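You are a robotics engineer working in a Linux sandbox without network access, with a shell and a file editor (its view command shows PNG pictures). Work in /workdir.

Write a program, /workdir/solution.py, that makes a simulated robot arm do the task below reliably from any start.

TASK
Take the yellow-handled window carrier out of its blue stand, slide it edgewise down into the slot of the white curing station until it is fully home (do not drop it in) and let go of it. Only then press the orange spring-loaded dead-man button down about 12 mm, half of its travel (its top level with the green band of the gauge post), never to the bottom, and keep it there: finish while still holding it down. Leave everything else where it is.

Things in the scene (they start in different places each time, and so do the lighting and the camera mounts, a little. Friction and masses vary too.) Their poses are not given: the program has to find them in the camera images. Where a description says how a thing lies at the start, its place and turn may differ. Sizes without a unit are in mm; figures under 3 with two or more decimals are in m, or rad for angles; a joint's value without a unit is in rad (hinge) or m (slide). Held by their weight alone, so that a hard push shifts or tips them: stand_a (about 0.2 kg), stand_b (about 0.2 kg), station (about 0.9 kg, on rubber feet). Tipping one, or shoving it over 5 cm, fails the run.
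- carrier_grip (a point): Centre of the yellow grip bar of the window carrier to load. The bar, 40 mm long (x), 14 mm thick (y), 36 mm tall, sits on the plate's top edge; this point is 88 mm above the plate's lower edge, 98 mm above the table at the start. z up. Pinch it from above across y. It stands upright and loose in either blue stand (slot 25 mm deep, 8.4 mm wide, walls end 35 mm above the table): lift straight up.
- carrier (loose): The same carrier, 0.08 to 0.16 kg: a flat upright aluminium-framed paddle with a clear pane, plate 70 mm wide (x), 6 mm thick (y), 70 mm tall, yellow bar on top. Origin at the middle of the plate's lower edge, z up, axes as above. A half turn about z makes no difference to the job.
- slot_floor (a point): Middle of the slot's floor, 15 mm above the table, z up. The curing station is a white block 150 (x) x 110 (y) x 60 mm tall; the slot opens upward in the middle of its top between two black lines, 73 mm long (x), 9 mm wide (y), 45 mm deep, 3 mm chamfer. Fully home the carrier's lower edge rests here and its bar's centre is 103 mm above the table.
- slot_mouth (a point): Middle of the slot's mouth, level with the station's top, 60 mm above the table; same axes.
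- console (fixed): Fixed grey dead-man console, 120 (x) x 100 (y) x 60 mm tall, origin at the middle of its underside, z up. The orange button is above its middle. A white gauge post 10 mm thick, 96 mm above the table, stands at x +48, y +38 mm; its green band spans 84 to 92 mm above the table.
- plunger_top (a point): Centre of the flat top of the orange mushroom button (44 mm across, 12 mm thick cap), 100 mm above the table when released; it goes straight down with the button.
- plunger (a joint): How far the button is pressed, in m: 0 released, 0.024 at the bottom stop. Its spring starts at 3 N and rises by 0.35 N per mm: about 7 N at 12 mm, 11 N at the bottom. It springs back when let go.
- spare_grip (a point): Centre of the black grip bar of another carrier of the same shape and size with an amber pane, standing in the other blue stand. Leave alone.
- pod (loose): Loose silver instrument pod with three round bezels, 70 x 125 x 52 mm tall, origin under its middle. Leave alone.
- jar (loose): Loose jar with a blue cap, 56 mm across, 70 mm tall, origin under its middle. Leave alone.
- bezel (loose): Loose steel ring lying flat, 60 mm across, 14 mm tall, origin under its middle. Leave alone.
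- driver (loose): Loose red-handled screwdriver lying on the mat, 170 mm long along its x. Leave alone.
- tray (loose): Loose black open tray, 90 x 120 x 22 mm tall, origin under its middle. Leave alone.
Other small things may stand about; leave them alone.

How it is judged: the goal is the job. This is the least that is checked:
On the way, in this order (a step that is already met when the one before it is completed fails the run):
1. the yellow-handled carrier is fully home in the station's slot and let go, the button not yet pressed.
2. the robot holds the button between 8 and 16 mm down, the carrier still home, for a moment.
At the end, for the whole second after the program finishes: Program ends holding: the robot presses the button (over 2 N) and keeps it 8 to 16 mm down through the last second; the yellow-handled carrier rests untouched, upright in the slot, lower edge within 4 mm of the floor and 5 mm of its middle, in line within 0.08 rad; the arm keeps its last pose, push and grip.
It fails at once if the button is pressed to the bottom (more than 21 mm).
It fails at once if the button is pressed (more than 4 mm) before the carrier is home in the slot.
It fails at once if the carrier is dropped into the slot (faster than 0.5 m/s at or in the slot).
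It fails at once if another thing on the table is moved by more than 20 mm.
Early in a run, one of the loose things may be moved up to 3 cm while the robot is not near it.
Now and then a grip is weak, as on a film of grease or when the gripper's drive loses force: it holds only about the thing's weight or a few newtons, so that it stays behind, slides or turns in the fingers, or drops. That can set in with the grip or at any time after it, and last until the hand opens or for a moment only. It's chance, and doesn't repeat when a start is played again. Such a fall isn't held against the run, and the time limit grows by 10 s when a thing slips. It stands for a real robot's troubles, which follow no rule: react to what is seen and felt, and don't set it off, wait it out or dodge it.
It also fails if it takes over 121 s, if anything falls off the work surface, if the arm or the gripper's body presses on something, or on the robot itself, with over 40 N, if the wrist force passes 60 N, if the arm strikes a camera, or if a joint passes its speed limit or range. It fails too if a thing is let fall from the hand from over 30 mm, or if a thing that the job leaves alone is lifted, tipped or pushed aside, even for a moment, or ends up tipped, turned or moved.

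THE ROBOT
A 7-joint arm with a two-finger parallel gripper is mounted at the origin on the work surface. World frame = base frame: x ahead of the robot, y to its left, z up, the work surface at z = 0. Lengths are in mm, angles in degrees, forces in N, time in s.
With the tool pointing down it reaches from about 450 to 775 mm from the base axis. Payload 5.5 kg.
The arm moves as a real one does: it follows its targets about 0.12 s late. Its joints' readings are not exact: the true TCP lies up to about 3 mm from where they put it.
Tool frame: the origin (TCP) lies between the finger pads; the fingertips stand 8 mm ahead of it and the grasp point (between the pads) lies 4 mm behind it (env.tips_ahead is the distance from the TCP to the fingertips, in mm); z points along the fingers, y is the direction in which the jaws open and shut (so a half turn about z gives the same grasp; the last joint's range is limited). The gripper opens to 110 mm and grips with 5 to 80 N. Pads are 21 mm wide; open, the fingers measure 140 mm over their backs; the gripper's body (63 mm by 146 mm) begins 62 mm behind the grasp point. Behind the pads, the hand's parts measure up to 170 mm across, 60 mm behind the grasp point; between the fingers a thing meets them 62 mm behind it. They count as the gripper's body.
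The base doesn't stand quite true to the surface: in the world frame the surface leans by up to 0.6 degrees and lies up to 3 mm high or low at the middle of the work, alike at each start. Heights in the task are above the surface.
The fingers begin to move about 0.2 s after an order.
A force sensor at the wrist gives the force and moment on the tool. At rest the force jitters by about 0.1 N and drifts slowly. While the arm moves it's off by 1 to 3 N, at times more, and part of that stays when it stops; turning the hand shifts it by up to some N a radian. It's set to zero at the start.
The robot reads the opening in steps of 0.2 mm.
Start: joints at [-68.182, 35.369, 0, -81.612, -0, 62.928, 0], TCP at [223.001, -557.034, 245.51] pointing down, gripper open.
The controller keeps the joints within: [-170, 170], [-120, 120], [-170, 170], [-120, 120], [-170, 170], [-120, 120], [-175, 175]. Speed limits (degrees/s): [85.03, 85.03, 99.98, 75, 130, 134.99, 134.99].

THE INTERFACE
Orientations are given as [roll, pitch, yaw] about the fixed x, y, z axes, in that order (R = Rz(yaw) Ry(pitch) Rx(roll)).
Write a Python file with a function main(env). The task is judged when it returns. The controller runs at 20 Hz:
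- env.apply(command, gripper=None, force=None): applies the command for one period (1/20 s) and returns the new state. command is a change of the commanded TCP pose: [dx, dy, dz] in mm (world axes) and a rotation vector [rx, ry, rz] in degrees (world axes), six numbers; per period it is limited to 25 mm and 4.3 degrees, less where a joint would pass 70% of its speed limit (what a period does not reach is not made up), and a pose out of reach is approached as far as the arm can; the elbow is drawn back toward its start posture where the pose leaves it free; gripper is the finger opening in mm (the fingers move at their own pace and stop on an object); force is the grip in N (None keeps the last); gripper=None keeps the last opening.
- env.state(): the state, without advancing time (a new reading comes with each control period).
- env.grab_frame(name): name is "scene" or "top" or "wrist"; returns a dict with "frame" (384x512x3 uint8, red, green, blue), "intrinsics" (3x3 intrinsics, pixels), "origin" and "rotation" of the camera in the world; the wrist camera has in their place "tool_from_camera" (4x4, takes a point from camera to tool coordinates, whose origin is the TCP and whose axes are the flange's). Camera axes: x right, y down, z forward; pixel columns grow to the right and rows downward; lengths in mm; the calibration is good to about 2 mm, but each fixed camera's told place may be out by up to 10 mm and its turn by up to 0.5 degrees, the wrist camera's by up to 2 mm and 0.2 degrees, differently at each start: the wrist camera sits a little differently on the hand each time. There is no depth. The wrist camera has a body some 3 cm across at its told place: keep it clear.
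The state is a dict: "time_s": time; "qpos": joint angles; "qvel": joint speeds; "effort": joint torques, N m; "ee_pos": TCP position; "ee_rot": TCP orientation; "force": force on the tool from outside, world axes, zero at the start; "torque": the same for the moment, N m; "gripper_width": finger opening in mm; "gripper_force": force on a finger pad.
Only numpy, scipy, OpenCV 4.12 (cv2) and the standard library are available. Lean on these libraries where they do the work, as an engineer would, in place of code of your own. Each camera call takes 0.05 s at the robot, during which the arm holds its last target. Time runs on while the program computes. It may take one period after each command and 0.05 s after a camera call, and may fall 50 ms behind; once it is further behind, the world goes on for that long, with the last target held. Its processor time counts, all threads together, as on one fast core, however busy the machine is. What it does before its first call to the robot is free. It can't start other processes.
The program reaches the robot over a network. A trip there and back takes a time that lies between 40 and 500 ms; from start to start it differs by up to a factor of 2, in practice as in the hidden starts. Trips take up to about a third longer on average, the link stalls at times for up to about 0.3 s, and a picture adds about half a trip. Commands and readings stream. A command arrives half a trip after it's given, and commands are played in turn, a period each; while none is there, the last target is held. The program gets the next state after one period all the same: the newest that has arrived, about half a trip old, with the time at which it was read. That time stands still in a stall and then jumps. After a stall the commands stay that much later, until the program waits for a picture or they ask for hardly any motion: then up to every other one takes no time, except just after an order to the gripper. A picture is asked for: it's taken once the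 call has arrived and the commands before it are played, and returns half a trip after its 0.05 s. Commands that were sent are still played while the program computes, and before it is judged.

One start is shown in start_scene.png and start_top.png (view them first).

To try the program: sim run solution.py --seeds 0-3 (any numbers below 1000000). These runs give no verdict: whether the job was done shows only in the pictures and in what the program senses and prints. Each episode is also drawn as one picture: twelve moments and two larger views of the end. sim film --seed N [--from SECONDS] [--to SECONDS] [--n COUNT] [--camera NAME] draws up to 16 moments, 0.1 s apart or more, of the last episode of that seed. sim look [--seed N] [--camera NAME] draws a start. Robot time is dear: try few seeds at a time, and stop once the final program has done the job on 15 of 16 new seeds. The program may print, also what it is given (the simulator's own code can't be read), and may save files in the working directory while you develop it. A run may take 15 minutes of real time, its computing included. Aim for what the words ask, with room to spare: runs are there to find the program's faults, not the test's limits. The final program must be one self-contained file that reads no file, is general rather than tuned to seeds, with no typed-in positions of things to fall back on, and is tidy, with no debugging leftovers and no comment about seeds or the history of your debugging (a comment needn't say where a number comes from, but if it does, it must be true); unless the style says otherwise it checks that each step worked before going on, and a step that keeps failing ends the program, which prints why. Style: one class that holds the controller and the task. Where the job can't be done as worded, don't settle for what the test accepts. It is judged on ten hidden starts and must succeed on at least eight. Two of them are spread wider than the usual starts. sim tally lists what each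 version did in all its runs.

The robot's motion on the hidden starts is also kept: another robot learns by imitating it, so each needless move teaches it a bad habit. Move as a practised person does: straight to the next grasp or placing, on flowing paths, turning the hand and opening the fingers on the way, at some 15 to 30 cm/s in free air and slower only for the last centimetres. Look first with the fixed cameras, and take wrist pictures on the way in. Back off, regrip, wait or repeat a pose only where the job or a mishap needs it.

View /workdir/start_scene.png

View /workdir/start_top.png

```bash
cd /workdir; ls -la; sim --help; nproc; python3 -c "import numpy, scipy, cv2; print(numpy.__version__, scipy.__version__, cv2.__version__)"
```

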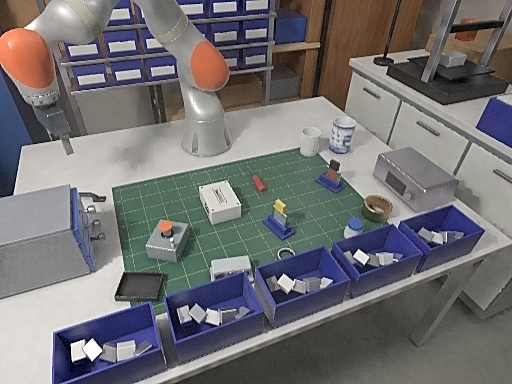

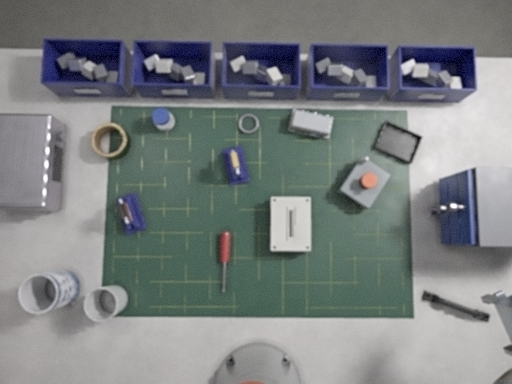

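```text
total 620
drwxr-xr-x  3 agent agent   4096 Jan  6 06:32 .
drwxr-xr-x 23 root  root    4096 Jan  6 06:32 ..
drwxr-xr-x  2 agent agent   4096 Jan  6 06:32 pics
-rw-r--r--  1 agent agent 344785 Jan  1  1970 start_scene.png
-rw-r--r--  1 agent agent 274307 Jan  1  1970 start_top.png
usage: sim [-h] {run,look,film,tally} ...

positional arguments:
  {run,look,film,tally}

options:
  -h, --help            show this help message and exit
4
2.3.5 1.16.1 4.12.0
```

```bash
cd /workdir; for c in run look film tally; do sim $c --help; done; ls pics
cat > probe.py <<'E'
import numpy as np, pickle, time, os
def main(env):
    s=env.state(); print(s); print(env.tips_ahead, [a for a in dir(env) if not a.startswith('_')])
    d={}
    for n in ('top','scene','wrist'):
        f=env.grab_frame(n); d[n]=f
        print(n,{k:v for k,v in f.items() if k!='frame'}, env.state()['time_s'])
    i=0
    while os.path.exists(f'data/s{i}.pkl'): i+=1
    pickle.dump(d,open(f'data/s{i}.pkl','wb'))
E
mkdir -p data; time sim run probe.py --seeds 0
```

```text
usage: sim run [-h] [--seeds SEEDS] [--film] program

positional arguments:
  program

options:
  -h, --help     show this help message and exit
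  --seeds SEEDS
  --film
usage: sim look [-h] [--seed SEED] [--camera CAMERA]

options:
  -h, --help       show this help message and exit
  --seed SEED
  --camera CAMERA
usage: sim film [-h] [--seed SEED] [--from START] [--to STOP] [--n N]
                [--camera CAMERA]

options:
  -h, --help       show this help message and exit
  --seed SEED
  --from START
  --to STOP
  --n N
  --camera CAMERA
usage: sim tally [-h] [program]

positional arguments:
  program

options:
  -h, --help  show this help message and exit
seed 0: ran (3.48 s)
  peaks (forces smoothed over 0.04 s; joint_speed as a share of its limit): {'wrist_N': 0.03, 'joint_speed': 0.0}
  printed:
    {'time_s': 0.0, 'qpos': array([-6.81822690e+01,  3.53685317e+01,  5.59825431e-04, -8.16119661e+01,
           -8.63004703e-06,  6.29272257e+01,  5.59365628e-04]), 'qvel': array([-0.03970044, -0.01793782, -0.03160163, -0.01713236,  0.04102001,
            0.07663317, -0.00062686]), 'effort': array([-2.62630989e-01, -6.04264562e+01, -6.24072470e-01,  2.45786212e+01,
           -6.50191636e-01,  3.49200735e-02,  2.33689749e-02]), 'ee_pos': array([ 223.00483249, -557.03733924,  245.51272693]), 'ee_rot': array([1.79999683e+02, 9.22764394e-02, 1.11817632e+02]), 'force': array([0., 0., 0.]), 'torque': array([-0.00292537, -0.00189223, -0.00440021]), 'gripper_force': 0.0, 'gripper_width': 110.594}
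    8.0 ['Unreachable', 'apply', 'grab_frame', 'state', 'tips_ahead']
    top {'intrinsics': array([[424.53204729,   0.        , 260.97254574],
           [  0.        , 424.53204729, 189.79771893],
           [  0.        ,   0.        ,   1.        ]]), 'origin': array([ 408.0426048 ,    3.83488613, 1219.88289971]), 'rotation': array([-172.69485383,   -0.3137738 ,  -90.58428504])} 0.5083
    scene {'intrinsics': array([[343.86743131,   0.        , 250.51228281],
           [  0.        , 343.86743131, 192.80259906],
           [  0.        ,   0.        ,   1.        ]]), 'origin': array([1353.89289338, -360.68711228,  888.29979443]), 'rotation': array([-131.75487991,   -0.25858012,   65.6656232 ])} 1.2417
    wrist {'intrinsics': array([[398.61021084,   0.        , 253.61333151],
           [  0.        , 398.61021084, 194.56916232],
           [  0.        ,   0.        ,   1.        ]]), 'tool_from_camera': array([[ 8.50594488e-04,  9.45825561e-01,  3.24674120e-01,
            -8.51253183e+01],
           [-9.99999617e-01,  7.38168701e-04,  4.69440978e-04,
             1.27360460e+01],
           [ 2.04345003e-04, -3.24674395e-01,  9.45825827e-01,
            -1.29385664e+02],
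           [ 0.00000000e+00,  0.00000000e+00,  0.00000000e+00,
             1.00000000e+00]])} 1.9667
1 run

real	0m12.518s
user	0m0.051s
sys	0m0.021s
```

```bash
cd /workdir; ls pics data; for s in 1 2 3 4 5 6 7 8; do sim look --seed $s --camera top; done; sim look --seed 1 --camera wrist; ls pics; sim tally
```

```text
data:
s0.pkl

pics:
picture: /workdir/pics/look_1.png
picture: /workdir/pics/look_2.png
picture: /workdir/pics/look_3.png
picture: /workdir/pics/look_4.png
picture: /workdir/pics/look_5.png
picture: /workdir/pics/look_6.png
picture: /workdir/pics/look_7.png
picture: /workdir/pics/look_8.png
picture: /workdir/pics/look_9.png
look_1.png
look_2.png
look_3.png
look_4.png
look_5.png
look_6.png
look_7.png
look_8.png
look_9.png
version 1, probe.py: 1 runs, on seeds 0; peak wrist force 0 N, highest fall 0 mm, largest shift of a thing to be left alone 0 mm
The program as it stands hasn't run.
```

```bash
cd /workdir; python3 -c "
import cv2,numpy as np
im=[cv2.imread(f'pics/look_{i}.png') for i in range(1,10)]
print([i.shape for i in im])
cv2.imwrite('m.png',np.vstack([np.hstack(im[i:i+3]) for i in (0,3,6)]))
"
```

View /workdir/m.png

```text
[(384, 512, 3), (384, 512, 3), (384, 512, 3), (384, 512, 3), (384, 512, 3), (384, 512, 3), (384, 512, 3), (384, 512, 3), (384, 512, 3)]
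```

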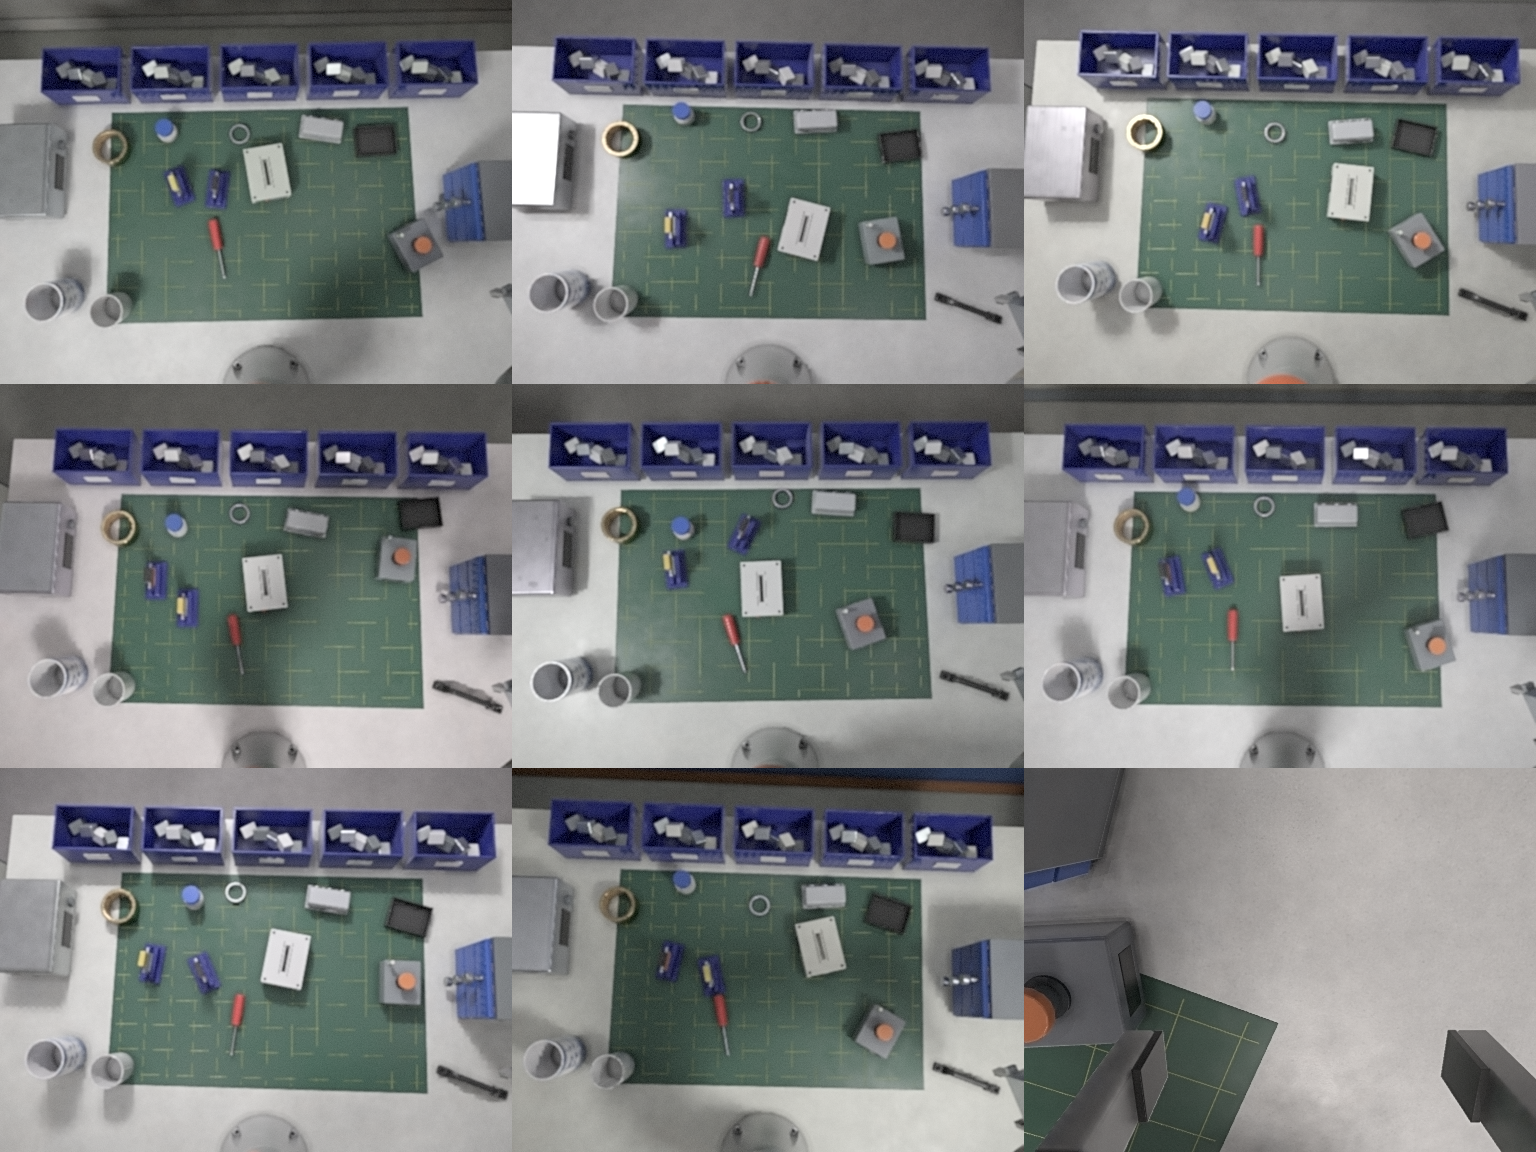

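```bash
cd /workdir; python3 -c "
import cv2,numpy as np,pickle
d=pickle.load(open('data/s0.pkl','rb'))
a=cv2.resize(d['top']['frame'][90:290,80:430,::-1],None,fx=4,fy=4,interpolation=cv2.INTER_CUBIC)
b=cv2.resize(d['scene']['frame'][140:290,90:440,::-1],None,fx=4,fy=4,interpolation=cv2.INTER_CUBIC)
cv2.imwrite('m.png',np.vstack([a,b]))
for i in range(1,9):
    im=cv2.imread(f'pics/look_{i}.png'); h=cv2.cvtColor(cv2.GaussianBlur(im,(3,3),0),cv2.COLOR_BGR2HSV)
    m=cv2.inRange(h,(4,60,70),(36,255,255))
    n,l,st,c=cv2.connectedComponentsWithStats(m)
    print(i,[(c[k].round().tolist(),int(st[k,4]),np.median(h[l==k],0).tolist()) for k in range(1,n) if st[k,4]>20])
"
```

View /workdir/m.png

```text
1 [([102.0, 141.0], 183, [17.0, 71.0, 125.0]), ([173.0, 182.0], 56, [27.0, 74.5, 196.5]), ([213.0, 231.0], 94, [6.0, 88.5, 111.0]), ([422.0, 245.0], 282, [9.0, 107.5, 151.5])]
2 [([101.0, 134.0], 180, [17.0, 79.0, 96.0]), ([156.0, 225.0], 89, [23.0, 80.0, 182.0]), ([375.0, 240.0], 260, [10.0, 108.5, 171.0]), ([249.0, 246.0], 56, [6.0, 74.5, 103.5]), ([250.0, 382.0], 49, [6.0, 83.0, 143.0])]
3 [([113.0, 128.0], 146, [19.0, 82.5, 95.0]), ([182.0, 221.0], 78, [21.0, 77.5, 201.5]), ([234.0, 239.0], 97, [5.0, 80.0, 124.0]), ([398.0, 240.0], 273, [9.0, 106.0, 192.0]), ([257.0, 379.0], 358, [7.0, 126.0, 188.0])]
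4 [([112.0, 138.0], 224, [16.0, 73.5, 135.0]), ([401.0, 172.0], 241, [8.0, 107.0, 160.0]), ([180.0, 221.0], 99, [23.0, 80.0, 191.0]), ([232.0, 241.0], 66, [6.0, 85.0, 82.5]), ([240.0, 253.0], 25, [6.0, 98.0, 77.0])]
5 [([99.0, 135.0], 174, [19.0, 76.0, 97.0]), ([155.0, 178.0], 93, [24.0, 80.0, 176.0]), ([215.0, 242.0], 58, [6.0, 77.5, 114.5]), ([353.0, 239.0], 264, [8.0, 105.0, 172.5]), ([256.0, 383.0], 27, [8.0, 65.0, 101.0])]
6 [([98.0, 137.0], 145, [17.0, 67.0, 137.0]), ([188.0, 181.0], 54, [23.0, 73.0, 201.0]), ([208.0, 240.0], 94, [6.0, 80.0, 115.0]), ([412.0, 261.0], 256, [10.0, 100.0, 195.5])]
7 [([112.0, 132.0], 188, [17.0, 75.5, 116.0]), ([142.0, 191.0], 108, [25.0, 79.5, 189.0]), ([406.0, 213.0], 261, [10.0, 104.0, 205.0]), ([242.0, 244.0], 57, [6.0, 84.0, 103.0]), ([232.0, 248.0], 23, [6.0, 75.0, 125.0])]
8 [([452.0, 19.0], 835, [12.0, 106.0, 82.0]), ([98.0, 130.0], 227, [18.0, 73.0, 110.0]), ([195.0, 205.0], 57, [26.0, 75.0, 149.0]), ([214.0, 250.0], 26, [6.0, 90.5, 86.0]), ([372.0, 263.0], 239, [10.0, 101.0, 172.0])]
```

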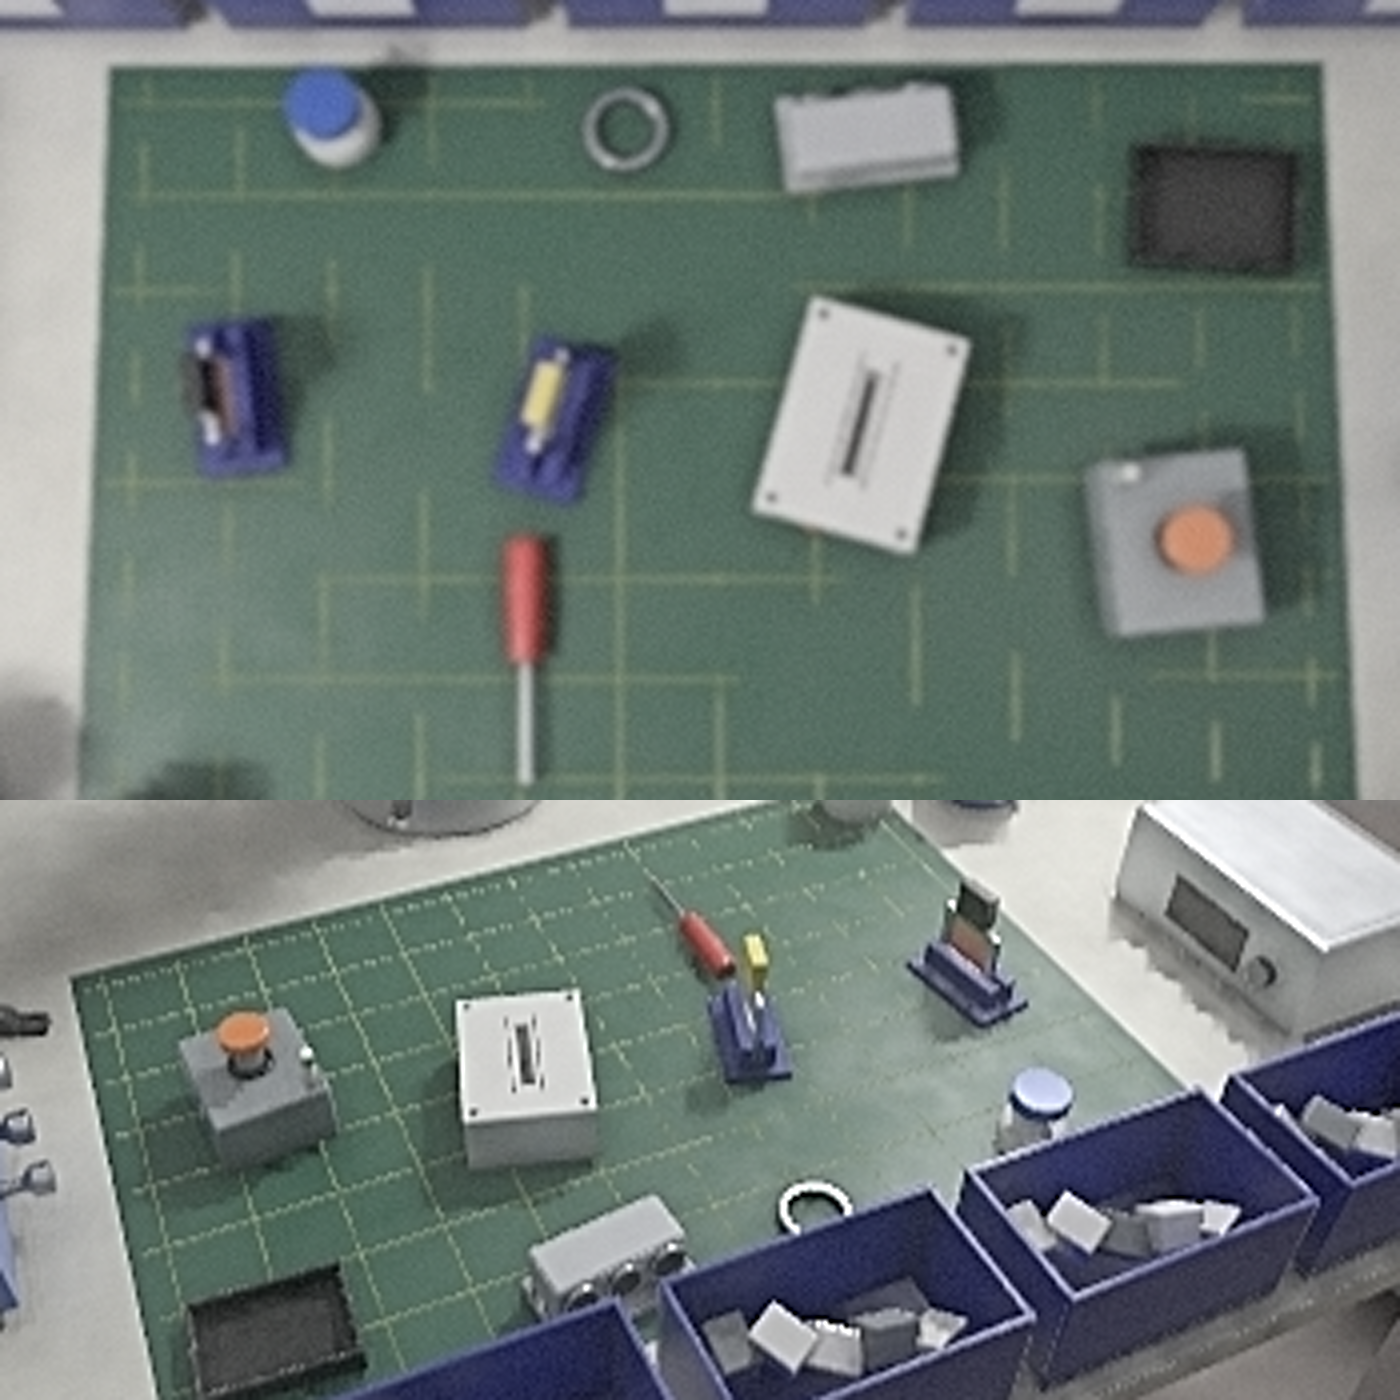

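```bash
cd /workdir; cat > probe.py <<'E'
import numpy as np, pickle, os, cv2
from scipy.spatial.transform import Rotation as Rot
def eul(r): return Rot.from_euler('xyz',r,degrees=True).as_matrix()
def ortho(f,z,res=2.0,x0=330,x1=850,y0=-550,y1=550):
    R=eul(f['rotation']);K=f['intrinsics'];o=f['origin']
    H=K@R.T@np.array([[res,0,x0-o[0]],[0,res,y0-o[1]],[0,0,z-o[2]]])
    return cv2.warpPerspective(f['frame'],H,(int((x1-x0)/res),int((y1-y0)/res)),flags=cv2.INTER_LINEAR|cv2.WARP_INVERSE_MAP), lambda p:np.array([x0+p[0]*res,y0+p[1]*res])
def blob(f,z,lo,hi,size):
    im,w=ortho(f,z); h=cv2.cvtColor(cv2.GaussianBlur(im,(3,3),0),cv2.COLOR_RGB2HSV)
    cs,_=cv2.findContours(cv2.inRange(h,lo,hi),cv2.RETR_EXTERNAL,cv2.CHAIN_APPROX_NONE)
    best=None
    for c in cs:
        (p,(a,b),t)=cv2.minAreaRect(c)
        if a<b:a,b,t=b,a,t+90
        e=abs(2*a-size[0])+abs(2*b-size[1])
        if best is None or e<best[0]:best=(e,w(p),(t+90)%180-90)
    return best
def main(env):
    log=[]
    top=env.grab_frame('top')
    bar=blob(top,112,(20,55,110),(34,255,255),(40,16)); st=blob(top,60,(0,0,150),(180,40,255),(150,110)); bt=blob(top,100,(6,80,110),(14,255,255),(44,44))
    print(bar,st,bt)
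    s=env.state(); cur=[s['ee_pos'].copy(),Rot.from_euler('xyz',s['ee_rot'],degrees=True)]
    def go(p,yaw,g=None):
        R1=Rot.from_euler('xyz',[180,0,yaw+180],degrees=True); p0,R0=cur; p=np.array(p,float)
        pol=lambda p:np.array([np.hypot(*p[:2]),np.arctan2(p[1],p[0]),p[2]])
        n=int(max(np.linalg.norm(p-p0)/220,0.7)*20)+6; rv=(R1*R0.inv()).as_rotvec()
        for i in range(1,n+1):
            u=i/n;u=u*u*(3-2*u); q=pol(p0)*(1-u)+pol(p)*u; q=np.array([q[0]*np.cos(q[1]),q[0]*np.sin(q[1]),q[2]]); R=Rot.from_rotvec(rv*u)*R0
            log.append((q,env.apply(np.r_[q-cur[0],(R*cur[1].inv()).as_rotvec(degrees=True)],g))); cur[:]=q,R
    pics=[]
    def pic():
        t=env.state()['time_s']; f=env.grab_frame('wrist'); s=env.state(); pics.append((f,s)); print('pic',t,s['time_s'],(s['ee_pos']-cur[0]).round(2),s['qvel'].round(2),s['force'].round(2),s['gripper_width'])
        for i in range(4):
            s=env.apply(np.zeros(6)); print('   ',s['time_s'],(s['ee_pos']-cur[0]).round(2))
    go([*bar[1],190],bar[2],44);pic()
    go([*bar[1],150],bar[2]);pic()
    go([*st[1],200],st[2]);pic()
    go([*st[1],165],st[2],14);pic()
    go([*bt[1],150],st[2],0);pic()
    i=0
    while os.path.exists(f'data/p{i}.pkl'): i+=1
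    pickle.dump((top,pics,log),open(f'data/p{i}.pkl','wb'))
E
sim run probe.py --seeds 1; sim run probe.py --seeds 2 | head -8
python3 -c "
import cv2,numpy as np,pickle
im=[]
for i in (0,1):
    top,pics,log=pickle.load(open(f'data/p{i}.pkl','rb'))
    im+=[f['frame'][...,::-1] for f,s in pics]+[top['frame'][...,::-1]]
cv2.imwrite('m.png',np.vstack([np.hstack(im[i:i+3]) for i in (0,3,6,9)]))
"
```

View /workdir/m.png

```text
seed 1: ran (17.32 s)
  peaks (forces smoothed over 0.04 s; joint_speed as a share of its limit): {'wrist_N': 4.37, 'joint_speed': 0.35}
  printed:
    (5.403565406799316, array([565.6000061 , 251.20007324]), 18.43494987487793) (6.114234924316406, array([597.32046509,  -1.31506348]), 8.615649223327637) (4.0, array([ 387., -411.]), -90.0)
    pic 4.7417 5.55 [-0.01  0.02  0.01] [ 0.05 -0.01 -0.17  0.02  0.09 -0.05 -0.  ] [0.68 3.69 0.13] 44.044
        5.6 [ 0. -0.  0.]
        5.6333 [ 0.01 -0.01  0.01]
        5.6833 [-0.   -0.01 -0.  ]
        5.7333 [-0.01 -0.   -0.  ]
    pic 6.75 7.525 [-0.03  0.03  0.02] [ 0.09  0.01 -0.17 -0.01  0.1  -0.07 -0.04] [ 0.46  3.95 -0.06] 44.044
        7.575 [-0.02  0.02  0.01]
        7.625 [ 0.   -0.01  0.01]
        7.6833 [-0.    0.    0.01]
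        7.7333 [-0.   -0.01 -0.  ]
    pic 9.1917 9.975 [ 0.    0.02 -0.  ] [-0.06  0.02 -0.01  0.04  0.07  0.07 -0.02] [ 0.75  3.57 -0.11] 44.044
        10.025 [ 0. -0.  0.]
        10.0667 [-0.  0. -0.]
        10.1 [-0.    0.01 -0.  ]
        10.15 [-0.    0.01 -0.  ]
    pic 11.125 11.9917 [-0. -0.  0.] [0.   0.02 0.02 0.06 0.02 0.   0.01] [1.15 3.07 0.17] 14.036
        12.0417 [-0.01 -0.    0.  ]
        12.0833 [-0.01 -0.   -0.  ]
        12.1167 [-0.01  0.   -0.  ]
        12.1667 [-0.01 -0.   -0.  ]
    pic 14.55 15.375 [0.01 0.01 0.  ] [-0.04  0.    0.02  0.02  0.04  0.02 -0.01] [ 1.    3.3  -0.12] 0.484
        15.425 [-0.01 -0.   -0.01]
        15.4667 [-0.  0.  0.]
        15.5167 [-0.01 -0.   -0.  ]
        15.5333 [-0.    0.01  0.  ]
seed 1 drawn, picture: /workdir/pics/film_2_1.png
1 run
seed 2: ran (17.53 s)
  peaks (forces smoothed over 0.04 s; joint_speed as a share of its limit): {'wrist_N': 3.8, 'joint_speed': 0.37}
  printed:
    (10.0, array([455., 278.]), 0.0) (5.333961486816406, array([453.52941895, -88.88232422]), -14.036239624023438) (6.0, array([ 424., -311.]), -90.0)
    pic 4.7417 5.5667 [-0.02  0.04  0.01] [ 0.15 -0.06 -0.27 -0.05  0.11 -0.   -0.06] [-0.15  1.02  0.  ] 44.044
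        5.6167 [-0.01  0.    0.  ]
        5.6917 [-0. -0. -0.]
        5.7417 [-0.   -0.01 -0.  ]
```

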